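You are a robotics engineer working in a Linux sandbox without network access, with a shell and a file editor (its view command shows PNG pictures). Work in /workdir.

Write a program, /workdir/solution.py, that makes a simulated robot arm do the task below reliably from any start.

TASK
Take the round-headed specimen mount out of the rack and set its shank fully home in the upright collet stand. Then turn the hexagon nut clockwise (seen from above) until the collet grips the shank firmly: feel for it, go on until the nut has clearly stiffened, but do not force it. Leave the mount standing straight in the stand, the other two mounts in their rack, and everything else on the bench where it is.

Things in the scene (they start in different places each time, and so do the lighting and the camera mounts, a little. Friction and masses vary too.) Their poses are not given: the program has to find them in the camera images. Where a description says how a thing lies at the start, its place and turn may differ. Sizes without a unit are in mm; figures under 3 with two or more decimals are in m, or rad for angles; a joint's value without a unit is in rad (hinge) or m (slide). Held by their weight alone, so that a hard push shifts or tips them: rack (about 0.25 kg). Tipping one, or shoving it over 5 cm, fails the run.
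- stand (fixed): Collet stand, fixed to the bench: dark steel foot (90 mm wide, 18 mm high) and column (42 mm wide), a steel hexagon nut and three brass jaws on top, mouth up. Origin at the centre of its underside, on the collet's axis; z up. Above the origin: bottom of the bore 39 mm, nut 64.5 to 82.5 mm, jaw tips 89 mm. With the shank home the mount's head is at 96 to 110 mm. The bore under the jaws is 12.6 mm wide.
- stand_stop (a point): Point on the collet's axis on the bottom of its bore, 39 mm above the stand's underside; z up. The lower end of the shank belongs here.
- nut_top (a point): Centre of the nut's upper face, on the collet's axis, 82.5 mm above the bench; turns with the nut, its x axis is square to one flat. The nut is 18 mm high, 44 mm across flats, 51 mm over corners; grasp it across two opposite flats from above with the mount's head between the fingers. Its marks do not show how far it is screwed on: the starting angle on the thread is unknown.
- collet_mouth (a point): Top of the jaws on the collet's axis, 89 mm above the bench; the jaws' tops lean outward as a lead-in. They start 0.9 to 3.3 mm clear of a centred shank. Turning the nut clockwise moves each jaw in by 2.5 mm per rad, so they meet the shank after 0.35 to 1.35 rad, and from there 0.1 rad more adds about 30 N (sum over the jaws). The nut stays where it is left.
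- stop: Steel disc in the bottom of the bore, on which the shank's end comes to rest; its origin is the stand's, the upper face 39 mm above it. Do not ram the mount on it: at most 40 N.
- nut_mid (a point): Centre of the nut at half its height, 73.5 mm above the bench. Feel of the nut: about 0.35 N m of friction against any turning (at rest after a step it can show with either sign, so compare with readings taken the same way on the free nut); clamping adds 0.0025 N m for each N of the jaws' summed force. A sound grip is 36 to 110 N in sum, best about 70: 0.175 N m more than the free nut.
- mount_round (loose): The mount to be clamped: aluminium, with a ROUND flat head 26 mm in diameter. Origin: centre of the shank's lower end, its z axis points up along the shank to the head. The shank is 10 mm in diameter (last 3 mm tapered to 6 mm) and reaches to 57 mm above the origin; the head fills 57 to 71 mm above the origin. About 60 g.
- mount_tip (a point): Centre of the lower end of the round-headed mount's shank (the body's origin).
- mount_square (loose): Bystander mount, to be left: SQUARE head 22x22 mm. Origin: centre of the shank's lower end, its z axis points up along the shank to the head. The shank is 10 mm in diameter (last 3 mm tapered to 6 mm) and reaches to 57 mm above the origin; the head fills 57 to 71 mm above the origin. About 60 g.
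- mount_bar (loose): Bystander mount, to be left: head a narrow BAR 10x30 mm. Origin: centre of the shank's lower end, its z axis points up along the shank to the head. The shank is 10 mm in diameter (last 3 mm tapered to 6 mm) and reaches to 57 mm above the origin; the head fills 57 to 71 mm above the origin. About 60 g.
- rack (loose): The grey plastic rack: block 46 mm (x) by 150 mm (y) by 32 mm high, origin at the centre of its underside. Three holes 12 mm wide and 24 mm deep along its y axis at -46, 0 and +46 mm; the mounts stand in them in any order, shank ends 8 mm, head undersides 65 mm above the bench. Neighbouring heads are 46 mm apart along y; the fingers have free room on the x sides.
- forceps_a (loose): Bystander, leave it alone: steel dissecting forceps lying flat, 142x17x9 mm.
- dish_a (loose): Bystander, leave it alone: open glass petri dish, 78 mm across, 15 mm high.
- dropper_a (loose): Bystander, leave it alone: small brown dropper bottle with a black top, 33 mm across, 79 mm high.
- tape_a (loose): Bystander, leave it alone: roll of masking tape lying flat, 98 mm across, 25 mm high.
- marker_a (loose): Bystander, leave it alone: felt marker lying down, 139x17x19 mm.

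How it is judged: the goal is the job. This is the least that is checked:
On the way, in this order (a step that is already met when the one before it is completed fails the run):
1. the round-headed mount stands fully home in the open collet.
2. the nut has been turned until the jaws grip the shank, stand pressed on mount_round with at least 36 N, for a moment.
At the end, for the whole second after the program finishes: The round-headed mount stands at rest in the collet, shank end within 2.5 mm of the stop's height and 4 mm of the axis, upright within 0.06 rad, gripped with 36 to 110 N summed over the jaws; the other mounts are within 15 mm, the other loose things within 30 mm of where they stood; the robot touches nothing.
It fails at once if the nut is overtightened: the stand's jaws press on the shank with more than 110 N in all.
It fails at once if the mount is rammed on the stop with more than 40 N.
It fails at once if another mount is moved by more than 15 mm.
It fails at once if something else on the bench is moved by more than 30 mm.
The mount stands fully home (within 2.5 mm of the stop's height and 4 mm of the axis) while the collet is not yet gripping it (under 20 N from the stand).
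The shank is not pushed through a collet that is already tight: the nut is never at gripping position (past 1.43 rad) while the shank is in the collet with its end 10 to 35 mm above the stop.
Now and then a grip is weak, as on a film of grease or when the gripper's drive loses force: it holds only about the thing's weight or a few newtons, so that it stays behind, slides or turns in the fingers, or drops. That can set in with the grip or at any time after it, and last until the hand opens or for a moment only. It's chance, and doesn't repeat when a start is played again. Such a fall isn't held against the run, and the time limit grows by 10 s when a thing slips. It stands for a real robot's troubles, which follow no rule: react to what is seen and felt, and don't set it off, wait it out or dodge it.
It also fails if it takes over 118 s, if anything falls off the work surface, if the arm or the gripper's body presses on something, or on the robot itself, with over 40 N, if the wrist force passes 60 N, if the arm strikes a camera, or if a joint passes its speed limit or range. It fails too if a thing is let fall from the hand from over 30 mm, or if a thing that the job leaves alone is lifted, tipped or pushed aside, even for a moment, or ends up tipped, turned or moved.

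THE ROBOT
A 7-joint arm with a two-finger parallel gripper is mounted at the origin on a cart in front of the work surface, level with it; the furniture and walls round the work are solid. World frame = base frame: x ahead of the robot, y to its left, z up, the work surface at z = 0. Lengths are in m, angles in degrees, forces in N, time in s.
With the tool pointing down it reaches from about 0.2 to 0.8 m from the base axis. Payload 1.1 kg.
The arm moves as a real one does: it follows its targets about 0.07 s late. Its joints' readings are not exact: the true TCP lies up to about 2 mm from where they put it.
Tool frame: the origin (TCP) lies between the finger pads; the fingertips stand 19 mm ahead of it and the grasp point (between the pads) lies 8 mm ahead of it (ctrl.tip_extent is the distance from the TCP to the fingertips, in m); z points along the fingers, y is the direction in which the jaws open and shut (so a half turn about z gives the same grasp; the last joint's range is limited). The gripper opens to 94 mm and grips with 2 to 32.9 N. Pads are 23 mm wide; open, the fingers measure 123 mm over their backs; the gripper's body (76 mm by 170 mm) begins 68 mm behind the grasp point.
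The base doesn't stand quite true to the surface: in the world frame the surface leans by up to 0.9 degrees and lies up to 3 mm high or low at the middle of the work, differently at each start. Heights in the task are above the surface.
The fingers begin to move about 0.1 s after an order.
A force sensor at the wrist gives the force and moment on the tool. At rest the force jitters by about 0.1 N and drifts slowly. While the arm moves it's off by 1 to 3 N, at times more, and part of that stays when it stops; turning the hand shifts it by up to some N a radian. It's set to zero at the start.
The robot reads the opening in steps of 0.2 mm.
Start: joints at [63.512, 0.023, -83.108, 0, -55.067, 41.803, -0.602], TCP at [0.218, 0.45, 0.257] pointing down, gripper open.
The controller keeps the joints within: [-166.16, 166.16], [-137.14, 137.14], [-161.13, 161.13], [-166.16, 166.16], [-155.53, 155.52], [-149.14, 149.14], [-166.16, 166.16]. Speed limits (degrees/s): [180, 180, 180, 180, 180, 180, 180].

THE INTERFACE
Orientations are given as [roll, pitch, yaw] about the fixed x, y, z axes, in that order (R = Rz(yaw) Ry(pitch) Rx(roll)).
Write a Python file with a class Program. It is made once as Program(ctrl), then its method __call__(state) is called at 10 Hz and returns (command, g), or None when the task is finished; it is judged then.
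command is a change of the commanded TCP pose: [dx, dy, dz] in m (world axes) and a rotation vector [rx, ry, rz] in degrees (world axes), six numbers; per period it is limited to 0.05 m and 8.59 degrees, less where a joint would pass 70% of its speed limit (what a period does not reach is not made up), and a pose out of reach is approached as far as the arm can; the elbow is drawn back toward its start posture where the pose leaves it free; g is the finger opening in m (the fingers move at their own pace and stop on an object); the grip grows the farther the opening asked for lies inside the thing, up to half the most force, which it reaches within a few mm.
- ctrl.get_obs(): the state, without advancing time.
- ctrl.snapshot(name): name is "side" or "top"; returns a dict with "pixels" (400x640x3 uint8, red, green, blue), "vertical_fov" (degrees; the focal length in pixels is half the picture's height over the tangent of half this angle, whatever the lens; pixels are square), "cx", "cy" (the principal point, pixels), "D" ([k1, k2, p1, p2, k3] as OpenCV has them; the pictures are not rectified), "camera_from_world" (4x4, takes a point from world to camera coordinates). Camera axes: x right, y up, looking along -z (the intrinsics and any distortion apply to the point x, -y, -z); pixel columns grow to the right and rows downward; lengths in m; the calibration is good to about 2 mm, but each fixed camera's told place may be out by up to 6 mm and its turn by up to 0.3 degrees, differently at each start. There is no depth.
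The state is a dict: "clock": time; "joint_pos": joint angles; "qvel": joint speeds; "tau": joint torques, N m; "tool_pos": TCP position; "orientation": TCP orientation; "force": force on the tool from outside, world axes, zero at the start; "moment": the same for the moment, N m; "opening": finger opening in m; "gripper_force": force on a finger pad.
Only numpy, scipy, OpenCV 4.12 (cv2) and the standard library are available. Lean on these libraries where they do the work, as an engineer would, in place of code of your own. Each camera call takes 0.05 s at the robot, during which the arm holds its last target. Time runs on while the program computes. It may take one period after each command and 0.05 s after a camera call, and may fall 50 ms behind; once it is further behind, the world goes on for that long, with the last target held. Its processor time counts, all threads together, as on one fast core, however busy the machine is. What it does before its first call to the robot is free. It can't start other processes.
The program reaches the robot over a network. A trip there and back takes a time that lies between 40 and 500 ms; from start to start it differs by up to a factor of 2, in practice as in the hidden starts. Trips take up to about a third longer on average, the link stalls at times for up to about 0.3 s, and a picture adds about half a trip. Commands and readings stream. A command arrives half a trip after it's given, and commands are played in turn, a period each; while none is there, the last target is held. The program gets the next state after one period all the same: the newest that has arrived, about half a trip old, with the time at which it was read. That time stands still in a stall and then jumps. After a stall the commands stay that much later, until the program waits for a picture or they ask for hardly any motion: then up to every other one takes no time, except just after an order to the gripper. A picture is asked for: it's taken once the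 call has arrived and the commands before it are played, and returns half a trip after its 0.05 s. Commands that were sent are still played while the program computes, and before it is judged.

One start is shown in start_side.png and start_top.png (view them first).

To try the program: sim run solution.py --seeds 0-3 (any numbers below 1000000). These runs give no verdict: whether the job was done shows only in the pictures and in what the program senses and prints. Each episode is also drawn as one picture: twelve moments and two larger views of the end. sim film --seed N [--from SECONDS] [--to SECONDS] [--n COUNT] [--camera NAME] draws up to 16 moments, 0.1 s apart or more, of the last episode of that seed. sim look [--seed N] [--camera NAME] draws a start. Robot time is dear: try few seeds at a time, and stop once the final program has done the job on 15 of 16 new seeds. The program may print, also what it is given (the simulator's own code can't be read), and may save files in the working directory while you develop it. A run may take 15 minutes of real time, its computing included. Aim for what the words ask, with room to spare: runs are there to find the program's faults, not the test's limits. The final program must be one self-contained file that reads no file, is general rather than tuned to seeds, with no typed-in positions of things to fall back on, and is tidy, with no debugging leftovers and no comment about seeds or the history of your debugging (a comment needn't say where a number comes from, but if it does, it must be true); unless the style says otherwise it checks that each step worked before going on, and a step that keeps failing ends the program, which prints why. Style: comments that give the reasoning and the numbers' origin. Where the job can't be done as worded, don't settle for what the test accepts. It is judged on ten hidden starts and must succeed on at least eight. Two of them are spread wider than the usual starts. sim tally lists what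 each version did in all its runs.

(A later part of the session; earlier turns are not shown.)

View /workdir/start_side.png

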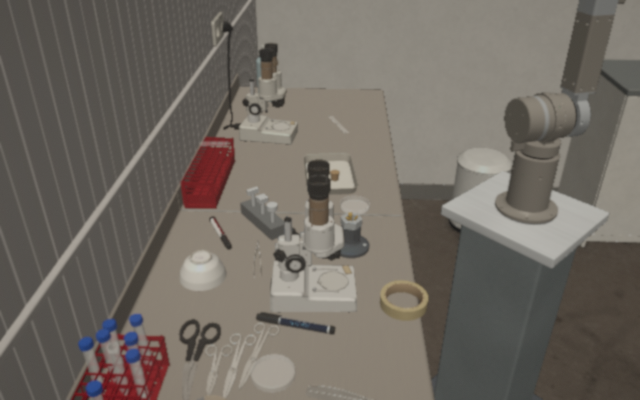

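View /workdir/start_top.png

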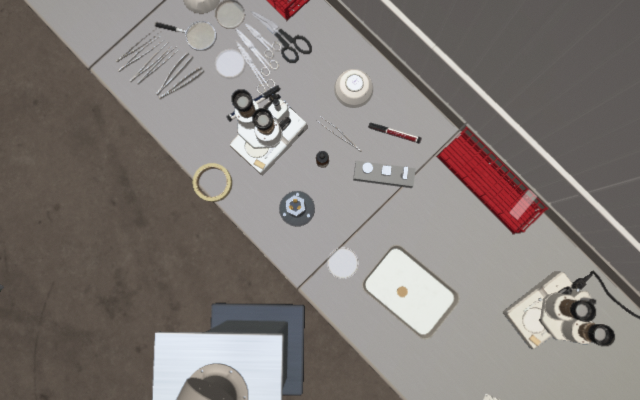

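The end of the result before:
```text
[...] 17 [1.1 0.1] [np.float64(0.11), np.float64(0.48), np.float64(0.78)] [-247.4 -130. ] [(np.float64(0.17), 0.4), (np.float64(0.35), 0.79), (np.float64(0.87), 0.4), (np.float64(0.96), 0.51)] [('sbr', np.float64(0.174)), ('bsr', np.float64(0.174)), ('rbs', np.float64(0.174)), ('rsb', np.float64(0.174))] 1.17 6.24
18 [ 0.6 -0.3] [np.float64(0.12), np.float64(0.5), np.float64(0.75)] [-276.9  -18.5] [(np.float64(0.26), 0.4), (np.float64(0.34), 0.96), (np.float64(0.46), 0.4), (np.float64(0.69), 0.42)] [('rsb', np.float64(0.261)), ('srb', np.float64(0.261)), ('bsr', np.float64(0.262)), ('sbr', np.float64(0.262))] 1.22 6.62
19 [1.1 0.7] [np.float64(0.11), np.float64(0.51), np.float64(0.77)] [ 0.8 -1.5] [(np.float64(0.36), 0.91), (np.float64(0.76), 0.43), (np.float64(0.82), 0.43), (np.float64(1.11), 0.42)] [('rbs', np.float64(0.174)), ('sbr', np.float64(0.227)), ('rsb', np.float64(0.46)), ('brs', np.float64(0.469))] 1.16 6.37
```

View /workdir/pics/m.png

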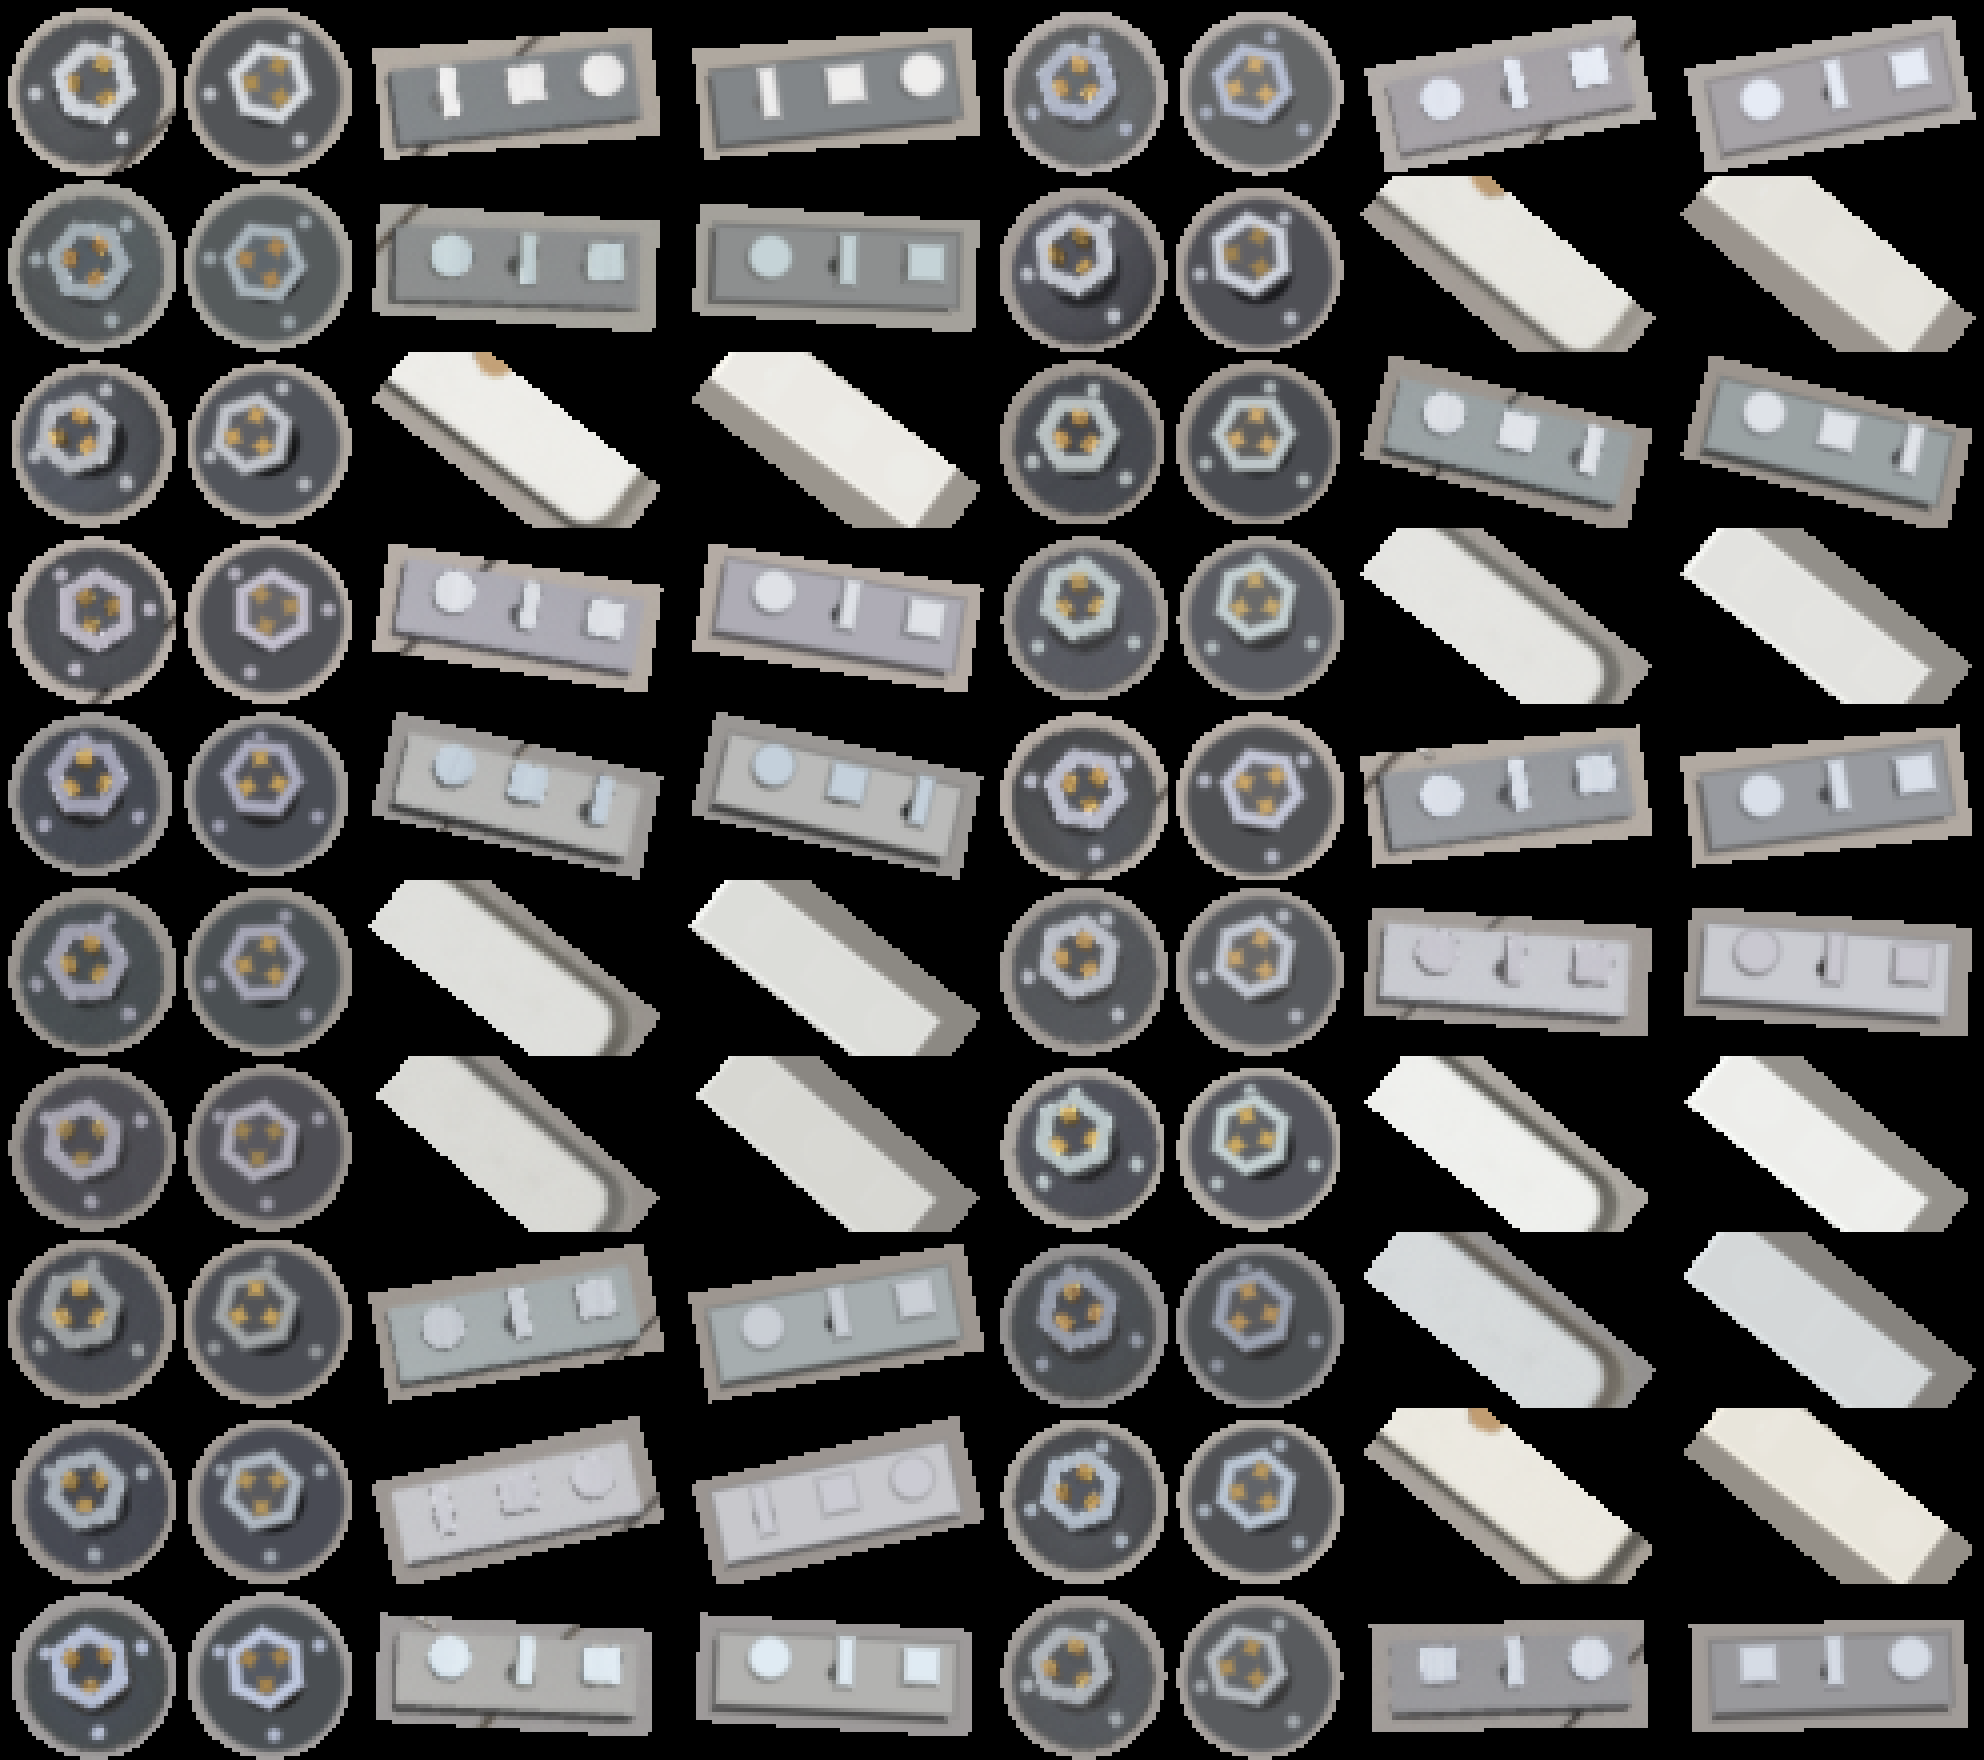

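```bash
cd /workdir; cat > dev/exp1_body.py <<'E'

import pickle,time
class Program:
    def __init__(s, ctrl):
        s.c=ctrl; s.gen=None; s.log=[]; s.g=0.094; s.tag=''
    def __call__(s, st):
        s.st=st
        if s.gen is None:
            s.pos=st['tool_pos'].copy(); s.yaw=np.radians(st['orientation'][2]); s.gen=s.run()
        try: c=next(s.gen)
        except StopIteration:
            pickle.dump(s.log,open('/workdir/data/exp.pkl','wb')); return None
        s.log.append((s.tag,s.pos.copy(),s.yaw,s.g,st))
        return c,s.g
    def step(s,p,y):
        c=np.r_[p-s.pos,0,0,np.degrees(y-s.yaw)]; s.pos=np.array(p); s.yaw=y
        yield c
    def wait(s,n):
        for _ in range(n): yield np.zeros(6)
    def move(s,p,y,n):
        p0,y0=s.pos.copy(),s.yaw
        for i in range(1,n+1):
            u=.5-.5*np.cos(np.pi*i/n)
            yield from s.step(p0+(np.array(p)-p0)*u,y0+(y-y0)*u)
    def run(s):
        v=View(s.c.snapshot('top'))
        q=find_stand(v)[0][0]; print(q)
        neutral=np.arctan2(q[1],q[0])-np.pi
        jaw=np.radians(100)+wrap(q[2]-np.radians(100),np.pi/3)
        yaw=neutral+wrap(jaw+np.pi/2-neutral,np.pi)
        s.tag='go'
        yield from s.move([.4,.1,.3],(s.yaw+yaw)/2,18)
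        yield from s.move([q[0],q[1],.3],yaw,18)
        yield from s.move([q[0],q[1],.089],yaw,18)
        s.tag='rest'; yield from s.wait(10)
        f0=s.st['force'].copy()
        s.tag='close'; s.g=.043; yield from s.wait(16)
        s.tag='close2'; s.g=.035; yield from s.wait(8)
        u=unit(jaw); f=(s.st['force']-f0)[:2]@u
        d=(s.st['opening']-.044)/2*np.sign(f)
        s.tag='centre'; yield from s.move(s.pos+np.r_[u*d,0],yaw,5); yield from s.wait(8)
        s.tag='push'
        for k in (1,1,-1,-1,-1,1):
            yield from s.move(s.pos+np.r_[u*.0005*k,0],yaw,1); yield from s.wait(5)
        s.g=.07; s.tag='open'; yield from s.wait(8)
        yaw-=np.pi/3;jaw-=np.pi/3
        yield from s.move(s.pos,yaw,12); yield from s.wait(6)
        f0=s.st['force'].copy()
        s.tag='close'; s.g=.035; yield from s.wait(14)
        u=unit(jaw); f=(s.st['force']-f0)[:2]@u
        d=(s.st['opening']-.044)/2*np.sign(f)
        s.tag='centre'; yield from s.move(s.pos+np.r_[unit(jaw+np.pi/3-np.pi/2)*d/np.cos(np.pi/6),0],yaw,5); yield from s.wait(8)
        s.tag='turn'
        for i in range(15):
            yield from s.step(s.pos,s.yaw-np.radians(1))
        yield from s.wait(8)
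        for i in range(3):
            yield from s.step(s.pos,s.yaw-np.radians(2)); yield from s.wait(6)
        s.g=.06; s.tag='open'; yield from s.wait(8)
        yield from s.move(s.pos+[0,0,.02],s.yaw,6)
        s.g=.036; yield from s.wait(8); s.tag='down'
        f0=s.st['force'].copy()
        for i in range(60):
            yield from s.step(s.pos-[0,0,.0004],s.yaw)
            if s.st['force'][2]-f0[2]>3: break
        yield from s.wait(8)
        yield from s.move(s.pos+[0,0,.02],s.yaw,6)
        yield from s.wait(6)
E
cat dev/vision.py dev/exp1_body.py > dev/exp1.py; sim run dev/exp1.py --seeds 0
cat > dev/pl.py <<'E'
import pickle,numpy as np,sys
np.set_printoptions(precision=2,suppress=True,linewidth=220,floatmode='fixed',sign=' ')
L=pickle.load(open(sys.argv[1],'rb'))
a,b=(float(sys.argv[2]),float(sys.argv[3])) if len(sys.argv)>3 else (0,999)
for i,(t,p,y,g,s) in enumerate(L):
  if a<=s['clock']<=b:
    print(i,t,'%.2f'%s['clock'],p*1e3,'e',(s['tool_pos']-p)*1e3,'y%.1f %.2f'%(np.degrees(y),(s['orientation'][2]-np.degrees(y)+180)%360-180),'g%.0f %.1f %.1f'%(g*1e3,s['opening']*1e3,s['gripper_force']),s['force'],'%.3f'%s['moment'][2])
E
python3 dev/pl.py data/exp.pkl | cut -c1-150 | awk 'NR>30' | head -200
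```

```text
seed 0: ran (30.76 s, 0.21 s of it while the program computed)
  peaks (forces smoothed over 0.04 s; joint_speed as a share of its limit): {'wrist_N': 11.58, 'joint_speed': 0.43}
  printed:
    [ 0.43509721 -0.29706502  0.81547195  1.61964437]
seed 0 drawn, picture: /workdir/pics/film_21_0.png
1 run
30 go 3.42 [ 428.83 -226.15  300.00] e [ -9.49 108.53   0.96] y-159.0 6.55 g94 94.0 0.0 [-1.46 -0.77  1.02] 0.006
31 go 3.52 [ 430.99 -250.62  300.00] e [-8.65 99.00  0.90] y-160.5 5.95 g94 94.0 0.0 [ 1.70  0.59 -1.36] 0.014
32 go 3.62 [ 432.75 -270.47  300.00] e [-7.60 86.45  0.81] y-161.7 5.17 g94 94.0 0.0 [-0.03 -0.95 -1.91] 0.003
33 go 3.72 [ 434.04 -285.09  300.00] e [-6.34 71.30  0.68] y-162.6 4.25 g94 94.0 0.0 [ 0.06 -1.19 -0.19] 0.001
34 go 3.79 [ 434.83 -294.05  300.00] e [-5.42 60.20  0.55] y-163.1 3.56 g94 94.0 0.0 [ 0.71 -1.62  0.24] 0.000
35 go 3.91 [ 435.10 -297.07  300.00] e [-3.50 36.73  0.40] y-163.3 2.15 g94 94.0 0.0 [ 1.65 -0.39 -0.83] 0.005
36 go 4.02 [ 435.10 -297.07  298.40] e [-1.94 18.03  1.96] y-163.3 1.02 g94 94.0 0.0 [ 0.22  0.62  0.52] 0.012
37 go 4.12 [ 435.10 -297.07  293.64] e [-0.72  5.76  6.84] y-163.3 0.29 g94 94.0 0.0 [ 0.89 -2.13 -0.41] 0.009
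38 go 4.22 [ 435.10 -297.07  285.87] e [-0.23  0.99 14.68] y-163.3 0.00 g94 94.0 0.0 [ 1.01 -0.88  0.21] 0.006
39 go 4.32 [ 435.10 -297.07  275.32] e [-0.05  0.02 25.16] y-163.3 -0.04 g94 94.0 0.0 [ 0.97 -0.20 -0.10] 0.014
40 go 4.42 [ 435.10 -297.07  262.31] e [ 1.10 -0.78 37.71] y-163.3 -0.04 g94 94.0 0.0 [ 0.24 -0.19  0.28] -0.004
41 go 4.52 [ 435.10 -297.07  247.25] e [ 1.51 -1.09 45.81] y-163.3 -0.04 g94 94.0 0.0 [ 0.88 -0.50 -0.18] 0.011
42 go 4.62 [ 435.10 -297.07  230.58] e [ 0.80 -0.59 51.05] y-163.3 -0.04 g94 94.0 0.0 [ 0.51 -0.79 -0.03] 0.001
43 go 4.72 [ 435.10 -297.07  212.82] e [ 0.39 -0.30 55.77] y-163.3 -0.04 g94 94.0 0.0 [ 0.40 -1.05  0.25] 0.002
44 go 4.82 [ 435.10 -297.07  194.50] e [ 0.19 -0.15 59.98] y-163.3 -0.04 g94 94.0 0.0 [ 0.84 -0.77 -0.52] 0.002
45 go 4.91 [ 435.10 -297.07  176.18] e [ 0.15 -0.13 64.21] y-163.3 -0.05 g94 94.0 0.0 [ 1.60 -0.81  0.34] 0.013
46 go 5.02 [ 435.10 -297.07  158.42] e [ 0.11 -0.11 63.23] y-163.3 -0.04 g94 94.0 0.0 [ 1.44 -1.27 -0.38] 0.008
47 go 5.11 [ 435.10 -297.07  141.75] e [ 0.09 -0.09 63.24] y-163.3 -0.04 g94 94.0 0.0 [-0.68 -0.65 -1.26] 0.002
48 go 5.21 [ 435.10 -297.07  126.69] e [ 0.09 -0.08 59.77] y-163.3 -0.04 g94 94.0 0.0 [ 0.98 -1.86 -0.68] -0.004
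49 go 5.31 [ 435.10 -297.07  113.68] e [ 0.03 -0.05 54.15] y-163.3 -0.05 g94 94.0 0.0 [ 1.44 -1.55 -1.40] 0.005
50 go 5.42 [ 435.10 -297.07  103.13] e [-0.09  0.04 45.54] y-163.3 -0.04 g94 94.0 0.0 [ 0.14  0.15 -1.46] -0.003
51 go 5.52 [ 435.10 -297.07   95.36] e [-0.14  0.08 37.35] y-163.3 -0.04 g94 94.0 0.0 [-0.18 -1.51  1.03] 0.014
52 go 5.60 [ 435.10 -297.07   90.60] e [-0.20  0.13 30.35] y-163.3 -0.04 g94 94.0 0.0 [ 0.30 -0.12  0.36] 0.004
53 go 5.71 [ 435.10 -297.07   89.00] e [-0.20  0.11 19.19] y-163.3 -0.05 g94 94.0 0.0 [ 1.27 -1.65  0.43] 0.015
54 rest 5.82 [ 435.10 -297.07   89.00] e [-0.21  0.12  9.53] y-163.3 -0.05 g94 94.0 0.0 [ 0.68 -0.78 -0.02] -0.000
55 rest 5.92 [ 435.10 -297.07   89.00] e [-0.17  0.12  3.73] y-163.3 -0.04 g94 94.0 0.0 [ 1.12 -0.97  0.20] 0.002
56 rest 6.02 [ 435.10 -297.07   89.00] e [-0.18  0.10  1.04] y-163.3 -0.05 g94 94.0 0.0 [ 0.67 -0.19 -0.13] 0.013
57 rest 6.11 [ 435.10 -297.07   89.00] e [ 0.00 -0.02  0.73] y-163.3 -0.04 g94 94.0 0.0 [ 0.73 -0.28 -0.04] 0.011
58 rest 6.22 [ 435.10 -297.07   89.00] e [ 0.01 -0.04  0.71] y-163.3 -0.04 g94 94.0 0.0 [ 0.65 -0.40 -0.24] 0.008
59 rest 6.31 [ 435.10 -297.07   89.00] e [ 0.02 -0.03  0.73] y-163.3 -0.04 g94 94.0 0.0 [ 0.62 -0.32 -0.36] 0.010
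60 rest 6.42 [ 435.10 -297.07   89.00] e [ 0.02 -0.03  0.72] y-163.3 -0.04 g94 94.0 0.0 [ 0.68 -0.30 -0.40] 0.014
61 rest 6.51 [ 435.10 -297.07   89.00] e [-0.00 -0.03  0.71] y-163.3 -0.05 g94 94.0 0.0 [ 0.61 -0.34 -0.27] 0.009
62 rest 6.62 [ 435.10 -297.07   89.00] e [ 0.00 -0.04  0.71] y-163.3 -0.04 g94 94.0 0.0 [ 0.74 -0.13 -0.26] 0.005
63 rest 6.72 [ 435.10 -297.07   89.00] e [ 0.01 -0.02  0.71] y-163.3 -0.04 g94 94.0 0.0 [ 0.62 -0.34 -0.28] 0.005
64 close 6.82 [ 435.10 -297.07   89.00] e [ 0.02 -0.02  0.71] y-163.3 -0.05 g43 94.0 0.0 [ 0.80 -0.21 -0.34] 0.004
65 close 6.90 [ 435.10 -297.07   89.00] e [ 0.00 -0.03  0.72] y-163.3 -0.05 g43 94.0 0.0 [ 0.61 -0.36 -0.15] 0.008
66 close 7.02 [ 435.10 -297.07   89.00] e [ 0.02 -0.02  0.71] y-163.3 -0.04 g43 94.0 0.0 [ 0.68 -0.22 -0.29] 0.006
67 close 7.12 [ 435.10 -297.07   89.00] e [ 0.01 -0.03  0.72] y-163.3 -0.04 g43 92.5 0.0 [ 0.73 -0.27 -0.27] 0.025
68 close 7.22 [ 435.10 -297.07   89.00] e [ 0.18 -0.16  0.76] y-163.3 -0.04 g43 76.6 0.0 [ 0.63 -0.02 -0.36] 0.009
69 close 7.31 [ 435.10 -297.07   89.00] e [ 0.28 -0.23  0.78] y-163.3 -0.05 g43 58.6 0.0 [ 0.93 -0.17 -0.45] 0.006
70 close 7.42 [ 435.10 -297.07   89.00] e [ 0.27 -0.22  0.75] y-163.3 -0.05 g43 44.7 0.0 [ 0.75 -0.18 -0.49] 0.002
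71 close 7.52 [ 435.10 -297.07   89.00] e [ 0.26 -0.15  0.76] y-163.3 -0.06 g43 44.0 16.4 [ 0.81  1.14  0.33] -0.156
72 close 7.62 [ 435.10 -297.07   89.00] e [ 0.26 -0.16  0.77] y-163.3 -0.06 g43 44.0 16.4 [ 0.78  1.23  0.43] -0.155
73 close 7.71 [ 435.10 -297.07   89.00] e [ 0.25 -0.15  0.76] y-163.3 -0.06 g43 44.0 16.4 [ 0.76  1.18  0.37] -0.167
74 close 7.82 [ 435.10 -297.07   89.00] e [ 0.26 -0.14  0.75] y-163.3 -0.06 g43 44.0 16.4 [ 0.83  1.32  0.34] -0.165
75 close 7.92 [ 435.10 -297.07   89.00] e [ 0.33 -0.07  0.78] y-163.3 -0.04 g43 44.0 16.4 [-1.19 -1.53  0.17] -0.222
76 close 8.02 [ 435.10 -297.07   89.00] e [ 0.33 -0.07  0.77] y-163.3 -0.04 g43 44.0 16.4 [-1.17 -1.95  0.23] -0.216
77 close 8.12 [ 435.10 -297.07   89.00] e [ 0.34 -0.07  0.77] y-163.3 -0.04 g43 44.0 16.4 [-1.23 -1.83  0.14] -0.219
78 close 8.21 [ 435.10 -297.07   89.00] e [ 0.30 -0.07  0.77] y-163.3 -0.04 g43 44.0 16.4 [-0.65 -2.28 -0.22] -0.221
79 close 8.32 [ 435.10 -297.07   89.00] e [ 0.31 -0.07  0.76] y-163.3 -0.04 g43 44.0 16.4 [-0.60 -2.21 -0.29] -0.217
80 close2 8.41 [ 435.10 -297.07   89.00] e [ 0.31 -0.05  0.72] y-163.3 -0.04 g35 44.0 16.4 [-0.23 -2.69  2.37] -0.202
81 close2 8.52 [ 435.10 -297.07   89.00] e [ 0.32 -0.06  0.74] y-163.3 -0.04 g35 44.0 16.4 [-0.23 -2.66  2.28] -0.224
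82 close2 8.61 [ 435.10 -297.07   89.00] e [ 0.31 -0.04  0.74] y-163.3 -0.04 g35 44.0 16.4 [-0.18 -2.72  2.37] -0.223
83 close2 8.71 [ 435.10 -297.07   89.00] e [ 0.31 -0.06  0.74] y-163.3 -0.04 g35 44.0 16.4 [ 0.06 -2.91  1.72] -0.220
84 close2 8.82 [ 435.10 -297.07   89.00] e [ 0.32 -0.05  0.76] y-163.3 -0.04 g35 44.0 16.4 [ 0.07 -2.90  1.65] -0.225
85 close2 8.91 [ 435.10 -297.07   89.00] e [ 0.33 -0.01  0.75] y-163.3 -0.03 g35 44.0 16.4 [-0.49 -4.11  1.66] -0.241
86 close2 9.02 [ 435.10 -297.07   89.00] e [ 0.34 -0.00  0.75] y-163.3 0.01 g35 44.0 16.5 [-0.68 -4.32  1.54] -0.340
87 close2 9.12 [ 435.10 -297.07   89.00] e [ 0.34 -0.00  0.74] y-163.3 0.01 g35 44.0 16.5 [-0.85 -4.63  1.38] -0.336
88 centre 9.19 [ 435.10 -297.06   89.00] e [ 0.35  0.01  0.74] y-163.3 0.01 g35 44.0 16.5 [-0.92 -4.64  1.51] -0.322
89 centre 9.31 [ 435.10 -297.06   89.00] e [ 0.34  0.01  0.75] y-163.3 0.01 g35 44.0 16.5 [-0.84 -4.67  1.49] -0.334
90 centre 9.42 [ 435.09 -297.05   89.00] e [ 0.34 -0.00  0.75] y-163.3 0.01 g35 44.0 16.5 [-0.37 -4.94  1.01] -0.339
91 centre 9.45 [ 435.09 -297.05   89.00] e [ 0.33 -0.02  0.75] y-163.3 0.01 g35 44.0 16.5 [-0.37 -4.94  1.01] -0.332
92 centre 9.62 [ 435.09 -297.04   89.00] e [ 0.34 -0.01  0.76] y-163.3 0.01 g35 44.0 16.5 [-0.38 -4.97  1.06] -0.330
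93 centre 9.71 [ 435.09 -297.04   89.00] e [ 0.34 -0.01  0.74] y-163.3 0.01 g35 44.0 16.5 [-0.35 -4.91  0.99] -0.324
94 centre 9.81 [ 435.09 -297.04   89.00] e [ 0.34 -0.00  0.76] y-163.3 0.01 g35 44.0 16.5 [-0.44 -5.03  1.08] -0.343
95 centre 9.92 [ 435.09 -297.04   89.00] e [ 0.34 -0.01  0.75] y-163.3 0.03 g35 44.0 16.5 [-0.42 -4.92  1.10] -0.333
96 centre 10.01 [ 435.09 -297.04   89.00] e [ 0.34  0.00  0.76] y-163.3 0.04 g35 44.0 16.5 [-0.42 -4.95  1.25] -0.341
97 centre 10.12 [ 435.09 -297.04   89.00] e [ 0.31 -0.01  0.70] y-163.3 0.04 g35 44.0 16.5 [ 0.20 -5.28  3.87] -0.330
98 centre 10.22 [ 435.09 -297.04   89.00] e [ 0.33 -0.01  0.71] y-163.3 0.04 g35 44.0 16.5 [ 0.03 -5.26  3.84] -0.332
99 centre 10.31 [ 435.09 -297.04   89.00] e [ 0.33 -0.01  0.72] y-163.3 0.04 g35 44.0 16.5 [ 0.06 -5.31  3.72] -0.330
100 centre 10.42 [ 435.09 -297.04   89.00] e [ 0.32  0.01  0.72] y-163.3 0.04 g35 44.0 16.5 [ 0.46 -5.65  3.56] -0.332
101 push 10.52 [ 434.95 -296.57   89.00] e [ 0.47 -0.47  0.72] y-163.3 0.04 g35 44.0 16.5 [ 0.53 -5.55  3.42] -0.335
102 push 10.60 [ 434.95 -296.57   89.00] e [ 0.46 -0.48  0.72] y-163.3 0.04 g35 44.0 16.5 [ 0.68 -5.56  3.62] -0.338
103 push 10.71 [ 434.95 -296.57   89.00] e [ 0.46 -0.47  0.72] y-163.3 0.04 g35 44.0 16.5 [ 0.51 -5.63  3.37] -0.342
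104 push 10.79 [ 434.95 -296.57   89.00] e [ 0.45 -0.47  0.71] y-163.3 0.04 g35 44.0 16.5 [ 0.49 -5.64  3.40] -0.323
105 push 10.92 [ 434.95 -296.57   89.00] e [ 0.48 -0.47  0.72] y-163.3 0.04 g35 44.0 16.5 [ 0.57 -5.60  3.47] -0.331
106 push 11.01 [ 434.95 -296.57   89.00] e [ 0.46 -0.47  0.71] y-163.3 0.04 g35 44.0 16.5 [ 0.54 -5.60  3.45] -0.332
107 push 11.12 [ 434.80 -296.09   89.00] e [ 0.61 -0.95  0.73] y-163.3 0.04 g35 44.0 16.5 [ 0.56 -5.65  3.42] -0.334
108 push 11.22 [ 434.80 -296.09   89.00] e [ 0.60 -0.94  0.70] y-163.3 0.04 g35 44.0 16.5 [ 0.62 -5.63  3.51] -0.338
109 push 11.32 [ 434.80 -296.09   89.00] e [ 0.61 -0.95  0.71] y-163.3 0.04 g35 44.0 16.5 [ 0.43 -5.67  3.37] -0.345
110 push 11.41 [ 434.80 -296.09   89.00] e [ 0.58 -0.94  0.65] y-163.3 0.04 g35 44.0 16.5 [ 1.25 -6.16  7.23] -0.334
111 push 11.52 [ 434.80 -296.09   89.00] e [ 0.59 -0.94  0.66] y-163.3 0.04 g35 44.0 16.5 [ 1.24 -6.05  7.54] -0.336
112 push 11.62 [ 434.80 -296.09   89.00] e [ 0.59 -0.94  0.65] y-163.3 0.04 g35 44.0 16.5 [ 1.18 -6.07  7.59] -0.334
113 push 11.72 [ 434.95 -296.57   89.00] e [ 0.44 -0.46  0.66] y-163.3 0.04 g35 44.0 16.5 [ 1.20 -6.08  7.53] -0.329
114 push 11.80 [ 434.95 -296.57   89.00] e [ 0.43 -0.46  0.66] y-163.3 0.04 g35 44.0 16.5 [ 1.36 -6.03  7.57] -0.329
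115 push 11.92 [ 434.95 -296.57   89.00] e [ 0.43 -0.47  0.66] y-163.3 0.04 g35 44.0 16.5 [ 1.32 -6.12  7.49] -0.334
116 push 12.02 [ 434.95 -296.57   89.00] e [ 0.45 -0.46  0.66] y-163.3 0.04 g35 44.0 16.5 [ 1.32 -6.04  7.41] -0.327
117 push 12.12 [ 434.95 -296.57   89.00] e [ 0.45 -0.46  0.66] y-163.3 0.04 g35 44.0 16.5 [ 1.36 -6.04  7.44] -0.338
118 push 12.22 [ 434.95 -296.57   89.00] e [ 0.44 -0.46  0.66] y-163.3 0.04 g35 44.0 16.5 [ 1.14 -5.91  7.46] -0.335
119 push 12.32 [ 435.09 -297.04   89.00] e [ 0.29  0.01  0.65] y-163.3 0.04 g35 44.0 16.5 [ 1.30 -6.07  7.40] -0.327
120 push 12.42 [ 435.09 -297.04   89.00] e [ 0.30  0.01  0.67] y-163.3 0.04 g35 44.0 16.5 [ 1.20 -6.05  7.35] -0.332
121 push 12.50 [ 435.09 -297.04   89.00] e [ 0.30  0.01  0.65] y-163.3 0.04 g35 44.0 16.5 [ 1.35 -6.08  7.59] -0.330
122 push 12.62 [ 435.09 -297.04   89.00] e [ 0.32  0.02  0.65] y-163.3 0.04 g35 44.0 16.5 [ 0.65 -5.52  7.73] -0.334
123 push 12.72 [ 435.09 -297.04   89.00] e [ 0.32  0.01  0.66] y-163.3 0.04 g35 44.0 16.5 [ 0.55 -5.42  7.57] -0.340
124 push 12.80 [ 435.09 -297.04   89.00] e [ 0.31  0.01  0.66] y-163.3 0.04 g35 44.0 16.5 [ 0.58 -5.42  7.79] -0.336
125 push 12.92 [ 435.23 -297.52   89.00] e [ 0.16  0.48  0.66] y-163.3 0.04 g35 44.0 16.5 [ 0.55 -5.54  7.67] -0.339
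126 push 13.01 [ 435.23 -297.52   89.00] e [ 0.17  0.49  0.66] y-163.3 0.04 g35 44.0 16.5 [ 0.70 -5.58  7.78] -0.333
127 push 13.12 [ 435.23 -297.52   89.00] e [ 0.18  0.49  0.66] y-163.3 0.04 g35 44.0 16.5 [ 0.65 -5.54  7.69] -0.333
128 push 13.21 [ 435.23 -297.52   89.00] e [ 0.17  0.48  0.67] y-163.3 0.04 g35 44.0 16.5 [ 0.63 -5.52  7.72] -0.331
129 push 13.32 [ 435.23 -297.52   89.00] e [ 0.19  0.49  0.66] y-163.3 0.07 g35 44.0 16.5 [ 0.51 -5.61  7.64] -0.341
130 push 13.40 [ 435.23 -297.52   89.00] e [ 0.16  0.48  0.66] y-163.3 0.07 g35 44.0 16.5 [ 0.49 -5.55  7.73] -0.339
131 push 13.51 [ 435.09 -297.04   89.00] e [ 0.32 -0.00  0.67] y-163.3 0.07 g35 44.0 16.5 [ 0.55 -5.54  7.74] -0.340
132 push 13.61 [ 435.09 -297.04   89.00] e [ 0.31  0.01  0.65] y-163.3 0.07 g35 44.0 16.5 [ 0.58 -5.47  7.77] -0.323
133 push 13.71 [ 435.09 -297.04   89.00] e [ 0.31  0.02  0.66] y-163.3 0.07 g35 44.0 16.5 [ 0.56 -5.58  7.79] -0.337
134 push 13.82 [ 435.09 -297.04   89.00] e [ 0.32  0.01  0.66] y-163.3 0.07 g35 44.0 16.5 [ 0.64 -5.56  7.74] -0.334
135 push 13.92 [ 435.09 -297.04   89.00] e [ 0.32  0.02  0.66] y-163.3 0.07 g35 44.0 16.5 [ 0.44 -5.52  7.70] -0.336
136 push 14.00 [ 435.09 -297.04   89.00] e [ 0.31  0.01  0.66] y-163.3 0.07 g35 44.0 16.5 [ 0.60 -5.50  7.72] -0.333
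137 open 14.12 [ 435.09 -297.04   89.00] e [ 0.32  0.01  0.67] y-163.3 0.07 g70 44.0 16.5 [ 0.62 -5.68  7.80] -0.335
138 open 14.20 [ 435.09 -297.04   89.00] e [ 0.32 -0.00  0.67] y-163.3 0.07 g70 44.0 16.5 [ 0.61 -5.48  7.69] -0.329
139 open 14.31 [ 435.09 -297.04   89.00] e [ 0.32  0.01  0.64] y-163.3 0.07 g70 44.0 16.5 [ 0.56 -5.58  7.74] -0.327
140 open 14.39 [ 435.09 -297.04   89.00] e [ 0.32  0.01  0.66] y-163.3 0.07 g70 44.0 16.5 [ 0.49 -5.49  7.71] -0.339
141 open 14.51 [ 435.09 -297.04   89.00] e [-0.76  1.83 -0.39] y-163.3 0.19 g70 58.2 0.0 [ 0.58 -0.27  0.22] 0.011
142 open 14.62 [ 435.09 -297.04   89.00] e [-0.80  1.92 -0.48] y-163.3 0.19 g70 68.7 0.0 [ 0.59 -0.53 -0.23] 0.005
143 open 14.72 [ 435.09 -297.04   89.00] e [-0.78  1.91 -0.46] y-163.3 0.17 g70 69.9 0.0 [ 0.64 -0.69 -0.11] 0.008
144 open 14.82 [ 435.09 -297.04   89.00] e [-0.79  1.90 -0.45] y-163.3 0.11 g70 69.9 0.0 [ 0.56 -0.52 -0.14] 0.007
145 open 14.91 [ 435.09 -297.04   89.00] e [-0.73  1.88 -0.47] y-164.3 1.10 g70 70.1 0.0 [ 0.32 -0.69 -0.47] 0.003
146 open 15.02 [ 435.09 -297.04   89.00] e [-0.51  1.69 -0.46] y-167.3 4.08 g70 70.1 0.0 [ 0.46 -0.63 -0.34] 0.005
147 open 15.12 [ 435.09 -297.04   89.00] e [-0.41  1.64 -0.48] y-172.1 8.83 g70 70.1 0.0 [ 0.58 -0.51 -0.17] 0.016
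148 open 15.21 [ 435.09 -297.04   89.00] e [-0.35  1.62 -0.47] y-178.3 14.51 g70 70.1 0.0 [ 0.46 -0.75  0.07] 0.015
149 open 15.31 [ 435.09 -297.04   89.00] e [-0.31  1.57 -0.45] y-185.5 19.76 g70 70.1 0.0 [ 0.21 -0.70 -0.50] 0.011
150 open 15.42 [ 435.09 -297.04   89.00] e [-0.33  1.57 -0.47] y-193.3 23.34 g70 70.1 0.0 [ 0.44 -1.10  0.71] 0.022
151 open 15.51 [ 435.09 -297.04   89.00] e [-0.34  1.59 -0.47] y-201.0 26.08 g70 70.1 0.0 [ 0.75 -0.99  0.07] 0.014
152 open 15.62 [ 435.09 -297.04   89.00] e [-0.31  1.58 -0.46] y-208.3 26.06 g70 70.1 0.0 [ 2.73 -1.01  0.65] 0.018
153 open 15.71 [ 435.09 -297.04   89.00] e [-0.32  1.58 -0.46] y-214.5 25.42 g70 70.1 0.0 [ 1.90 -0.99  1.06] 0.021
154 open 15.80 [ 435.09 -297.04   89.00] e [-0.32  1.58 -0.47] y-219.3 23.10 g70 70.1 0.0 [ 1.14 -0.48 -0.08] 0.025
155 open 15.91 [ 435.09 -297.04   89.00] e [-0.31  1.59 -0.47] y-222.3 17.96 g70 70.1 0.0 [ 1.61 -0.41 -0.94] 0.016
156 open 16.00 [ 435.09 -297.04   89.00] e [-0.31  1.59 -0.46] y-223.3 12.77 g70 70.1 0.0 [ 0.56 -1.36  0.75] 0.020
157 open 16.12 [ 435.09 -297.04   89.00] e [-0.31  1.58 -0.46] y-223.3 5.90 g70 70.1 0.0 [ 1.02 -1.56 -0.41] 0.013
158 open 16.22 [ 435.09 -297.04   89.00] e [-0.31  1.58 -0.45] y-223.3 2.50 g70 70.1 0.0 [ 0.87 -2.00 -0.19] 0.018
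159 open 16.32 [ 435.09 -297.04   89.00] e [-0.32  1.59 -0.47] y-223.3 0.57 g70 70.1 0.0 [ 0.65 -1.63  0.05] 0.007
160 open 16.40 [ 435.09 -297.04   89.00] e [-0.32  1.58 -0.47] y-223.3 0.09 g70 70.1 0.0 [ 0.08 -1.91  0.14] 0.018
161 open 16.50 [ 435.09 -297.04   89.00] e [-0.31  1.60 -0.47] y-223.3 0.02 g70 70.1 0.0 [ 0.49 -1.65 -0.06] 0.017
162 open 16.60 [ 435.09 -297.04   89.00] e [-0.33  1.59 -0.47] y-223.3 0.01 g70 70.1 0.0 [ 0.49 -1.74  0.11] 0.014
163 close 16.72 [ 435.09 -297.04   89.00] e [-0.20  1.49 -0.48] y-223.3 0.01 g35 70.1 0.0 [ 0.40 -1.49  0.03] 0.012
164 close 16.81 [ 435.09 -297.04   89.00] e [-0.17  1.49 -0.45] y-223.3 0.01 g35 70.1 0.0 [ 0.38 -1.58 -0.08] 0.010
165 close 16.92 [ 435.09 -297.04   89.00] e [-0.17  1.47 -0.45] y-223.3 0.01 g35 70.1 0.0 [ 0.39 -1.65 -0.26] 0.022
166 close 17.02 [ 435.09 -297.04   89.00] e [ 0.37  1.10  0.18] y-223.3 0.01 g35 69.3 0.0 [ 0.57 -1.91  0.14] 0.010
167 close 17.12 [ 435.09 -297.04   89.00] e [ 0.62  0.91  0.48] y-223.3 0.01 g35 54.3 0.0 [ 0.64 -1.63  0.32] 0.014
168 close 17.22 [ 435.09 -297.04   89.00] e [-1.15 -1.00  0.58] y-223.3 -0.03 g35 44.0 16.4 [-1.38 -2.75  1.35] -0.237
169 close 17.32 [ 435.09 -297.04   89.00] e [-1.15 -0.96  0.59] y-223.3 -0.03 g35 44.0 16.4 [-2.14 -3.88  0.66] -0.231
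170 close 17.42 [ 435.09 -297.04   89.00] e [-1.13 -0.97  0.60] y-223.3 -0.03 g35 44.0 16.4 [-2.26 -3.90  0.39] -0.230
171 close 17.51 [ 435.09 -297.04   89.00] e [-1.15 -0.97  0.60] y-223.3 -0.03 g35 44.0 16.4 [-2.22 -4.00  0.50] -0.231
172 close 17.62 [ 435.09 -297.04   89.00] e [-1.15 -0.95  0.58] y-223.3 -0.02 g35 44.0 16.5 [-2.24 -3.86  0.43] -0.284
173 close 17.69 [ 435.09 -297.04   89.00] e [-1.12 -0.97  0.61] y-223.3 -0.01 g35 44.0 16.5 [-2.27 -3.83  0.38] -0.318
174 close 17.82 [ 435.09 -297.04   89.00] e [-1.14 -0.96  0.60] y-223.3 0.03 g35 44.0 16.5 [-2.18 -3.85  0.51] -0.322
175 close 17.89 [ 435.09 -297.04   89.00] e [-1.15 -0.98  0.60] y-223.3 0.05 g35 44.0 16.5 [-2.32 -3.60  0.49] -0.323
176 close 18.02 [ 435.09 -297.04   89.00] e [-1.14 -0.97  0.60] y-223.3 0.07 g35 44.0 16.5 [-2.42 -3.73  0.39] -0.325
177 centre 18.12 [ 435.09 -297.04   89.00] e [-1.17 -0.96  0.59] y-223.3 0.08 g35 44.0 16.5 [-2.17 -3.69  0.53] -0.328
178 centre 18.23 [ 435.10 -297.04   89.00] e [-1.15 -0.96  0.58] y-223.3 0.08 g35 44.0 16.5 [-2.23 -3.86  0.54] -0.337
179 centre 18.32 [ 435.11 -297.04   89.00] e [-1.16 -0.99  0.60] y-223.3 0.08 g35 44.0 16.5 [-2.20 -3.87  0.54] -0.327
180 centre 18.42 [ 435.11 -297.04   89.00] e [-1.16 -0.98  0.59] y-223.3 0.08 g35 44.0 16.5 [-2.22 -3.75  0.47] -0.332
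181 centre 18.52 [ 435.12 -297.04   89.00] e [-1.17 -0.97  0.58] y-223.3 0.08 g35 44.0 16.5 [-2.21 -3.78  0.57] -0.335
182 centre 18.60 [ 435.12 -297.04   89.00] e [-1.16 -0.98  0.60] y-223.3 0.08 g35 44.0 16.5 [-2.36 -3.76  0.67] -0.341
183 centre 18.71 [ 435.12 -297.04   89.00] e [-1.16 -0.97  0.60] y-223.3 0.08 g35 44.0 16.5 [-2.23 -3.69  0.60] -0.324
184 centre 18.81 [ 435.12 -297.04   89.00] e [-1.17 -0.97  0.61] y-223.3 0.08 g35 44.0 16.5 [-2.18 -3.77  0.61] -0.338
185 centre 18.93 [ 435.12 -297.04   89.00] e [-1.17 -0.97  0.60] y-223.3 0.08 g35 44.0 16.5 [-2.31 -3.78  0.54] -0.334
186 centre 19.02 [ 435.12 -297.04   89.00] e [-1.17 -0.99  0.60] y-223.3 0.08 g35 44.0 16.5 [-2.21 -3.83  0.44] -0.328
187 centre 19.12 [ 435.12 -297.04   89.00] e [-1.17 -0.99  0.61] y-223.3 0.08 g35 44.0 16.5 [-2.18 -3.72  0.58] -0.333
188 centre 19.22 [ 435.12 -297.04   89.00] e [-1.16 -0.98  0.61] y-223.3 0.08 g35 44.0 16.5 [-2.20 -3.68  0.49] -0.325
189 centre 19.32 [ 435.12 -297.04   89.00] e [-1.17 -0.99  0.60] y-223.3 0.08 g35 44.0 16.5 [-2.22 -3.75  0.46] -0.331
190 turn 19.41 [ 435.12 -297.04   89.00] e [-1.18 -0.99  0.59] y-224.3 1.08 g35 44.0 16.5 [-2.29 -3.73  0.60] -0.329
191 turn 19.52 [ 435.12 -297.04   89.00] e [-1.17 -0.97  0.60] y-225.3 2.08 g35 44.0 16.5 [-2.24 -3.74  0.63] -0.329
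192 turn 19.60 [ 435.12 -297.04   89.00] e [-1.17 -0.98  0.60] y-226.3 3.08 g35 44.0 16.5 [-2.18 -3.75  0.56] -0.325
193 turn 19.72 [ 435.12 -297.04   89.00] e [-1.15 -0.97  0.61] y-227.3 3.92 g35 44.0 16.4 [-2.48 -4.27  0.43] 0.362
194 turn 19.79 [ 435.12 -297.04   89.00] e [-1.14 -0.95  0.66] y-228.3 4.14 g35 44.0 16.4 [-3.08 -5.82 -4.17] 0.376
195 turn 19.92 [ 435.12 -297.04   89.00] e [-1.17 -0.98  0.67] y-229.3 3.89 g35 44.0 16.4 [-2.98 -6.37 -3.94] 0.383
196 turn 20.00 [ 435.12 -297.04   89.00] e [-1.16 -0.97  0.66] y-230.3 4.06 g35 44.0 16.4 [-2.91 -6.05 -4.07] 0.370
197 turn 20.12 [ 435.12 -297.04   89.00] e [-1.16 -0.97  0.66] y-231.3 3.89 g35 44.0 16.4 [-3.08 -6.32 -3.96] 0.377
198 turn 20.22 [ 435.12 -297.04   89.00] e [-1.17 -0.99  0.65] y-232.3 3.89 g35 44.0 16.4 [-3.74 -6.61 -3.89] 0.388
199 turn 20.32 [ 435.12 -297.04   89.00] e [-1.17 -0.99  0.66] y-233.3 3.89 g35 44.0 16.4 [-3.24 -6.73 -4.09] 0.362
200 turn 20.42 [ 435.12 -297.04   89.00] e [-1.18 -1.01  0.65] y-234.3 3.89 g35 44.0 16.4 [-3.44 -7.02 -4.11] 0.380
201 turn 20.52 [ 435.12 -297.04   89.00] e [-1.18 -1.01  0.66] y-235.3 3.89 g35 44.0 16.4 [-3.83 -7.35 -4.05] 0.388
202 turn 20.62 [ 435.12 -297.04   89.00] e [-1.20 -1.01  0.67] y-236.3 3.89 g35 44.0 16.4 [-3.34 -7.25 -4.34] 0.382
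203 turn 20.73 [ 435.12 -297.04   89.00] e [-1.21 -1.02  0.66] y-237.3 3.81 g35 44.0 16.4 [-4.05 -7.30 -4.65] 0.382
204 turn 20.82 [ 435.12 -297.04   89.00] e [-1.21 -1.03  0.67] y-238.3 3.89 g35 44.0 16.4 [-4.44 -7.62 -4.02] 0.388
205 turn 20.92 [ 435.12 -297.04   89.00] e [-1.22 -1.03  0.67] y-238.3 2.89 g35 44.0 16.4 [-4.84 -7.93 -4.52] 0.380
206 turn 21.02 [ 435.12 -297.04   89.00] e [-1.21 -1.03  0.67] y-238.3 1.89 g35 44.0 16.4 [-4.73 -7.67 -3.91] 0.383
207 turn 21.12 [ 435.12 -297.04   89.00] e [-1.23 -1.03  0.65] y-238.3 0.82 g35 44.0 16.4 [-4.58 -7.85 -3.73] 0.380
208 turn 21.21 [ 435.12 -297.04   89.00] e [-1.23 -1.05  0.66] y-238.3 0.48 g35 44.0 16.4 [-4.84 -8.15 -3.70] 0.378
209 turn 21.32 [ 435.12 -297.04   89.00] e [-1.22 -1.04  0.66] y-238.3 0.44 g35 44.0 16.4 [-4.89 -7.89 -3.95] 0.376
210 turn 21.41 [ 435.12 -297.04   89.00] e [-1.22 -1.05  0.66] y-238.3 0.43 g35 44.0 16.4 [-5.01 -7.82 -3.57] 0.373
211 turn 21.52 [ 435.12 -297.04   89.00] e [-1.22 -1.04  0.66] y-238.3 0.43 g35 44.0 16.4 [-4.85 -8.05 -3.55] 0.366
212 turn 21.62 [ 435.12 -297.04   89.00] e [-1.21 -1.03  0.67] y-238.3 0.43 g35 44.0 16.4 [-4.86 -7.94 -3.73] 0.367
213 turn 21.72 [ 435.12 -297.04   89.00] e [-1.23 -1.05  0.65] y-240.3 2.43 g35 44.0 16.4 [-4.69 -7.97 -3.70] 0.379
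214 turn 21.82 [ 435.12 -297.04   89.00] e [-1.22 -1.03  0.65] y-240.3 2.43 g35 44.0 16.4 [-4.82 -7.95 -3.69] 0.382
215 turn 21.92 [ 435.12 -297.04   89.00] e [-1.23 -1.05  0.66] y-240.3 2.43 g35 44.0 16.4 [-4.90 -7.97 -3.58] 0.379
216 turn 22.02 [ 435.12 -297.04   89.00] e [-1.23 -1.06  0.67] y-240.3 1.27 g35 44.0 16.4 [-4.99 -7.91 -3.98] 0.379
217 turn 22.11 [ 435.12 -297.04   89.00] e [-1.25 -1.04  0.66] y-240.3 0.53 g35 44.0 16.4 [-5.07 -8.37 -3.77] 0.383
218 turn 22.15 [ 435.12 -297.04   89.00] e [-1.24 -1.05  0.64] y-240.3 0.46 g35 44.0 16.4 [-5.26 -8.20 -3.96] 0.375
219 turn 22.15 [ 435.12 -297.04   89.00] e [-1.24 -1.05  0.64] y-240.3 0.46 g35 44.0 16.4 [-5.26 -8.20 -3.96] 0.375
220 turn 22.40 [ 435.12 -297.04   89.00] e [-1.25 -1.06  0.66] y-242.3 2.43 g35 44.0 16.4 [-5.21 -8.25 -3.83] 0.369
221 turn 22.52 [ 435.12 -297.04   89.00] e [-1.24 -1.05  0.66] y-242.3 2.43 g35 44.0 16.4 [-5.21 -8.15 -3.79] 0.368
222 turn 22.62 [ 435.12 -297.04   89.00] e [-1.24 -1.04  0.65] y-242.3 2.43 g35 44.0 16.4 [-5.14 -8.27 -3.81] 0.371
223 turn 22.72 [ 435.12 -297.04   89.00] e [-1.25 -1.05  0.66] y-242.3 1.83 g35 44.0 16.4 [-5.12 -8.53 -3.88] 0.395
224 turn 22.82 [ 435.12 -297.04   89.00] e [-1.24 -1.07  0.67] y-242.3 0.58 g35 44.0 16.4 [-5.14 -7.90 -3.95] 0.383
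225 turn 22.92 [ 435.12 -297.04   89.00] e [-1.25 -1.06  0.65] y-242.3 0.45 g35 44.0 16.4 [-5.31 -8.26 -3.64] 0.371
226 turn 23.02 [ 435.12 -297.04   89.00] e [-1.25 -1.05  0.66] y-242.3 0.43 g35 44.0 16.4 [-5.32 -8.31 -3.60] 0.386
227 turn 23.12 [ 435.12 -297.04   89.00] e [-1.27 -1.06  0.65] y-244.3 2.43 g35 44.0 16.4 [-5.24 -8.33 -3.73] 0.387
228 turn 23.21 [ 435.12 -297.04   89.00] e [-1.27 -1.04  0.64] y-244.3 2.43 g35 44.0 16.4 [-5.28 -8.31 -3.75] 0.373
229 turn 23.32 [ 435.12 -297.04   89.00] e [-1.26 -1.07  0.66] y-244.3 2.43 g35 44.0 16.4 [-5.30 -8.27 -3.67] 0.383
```

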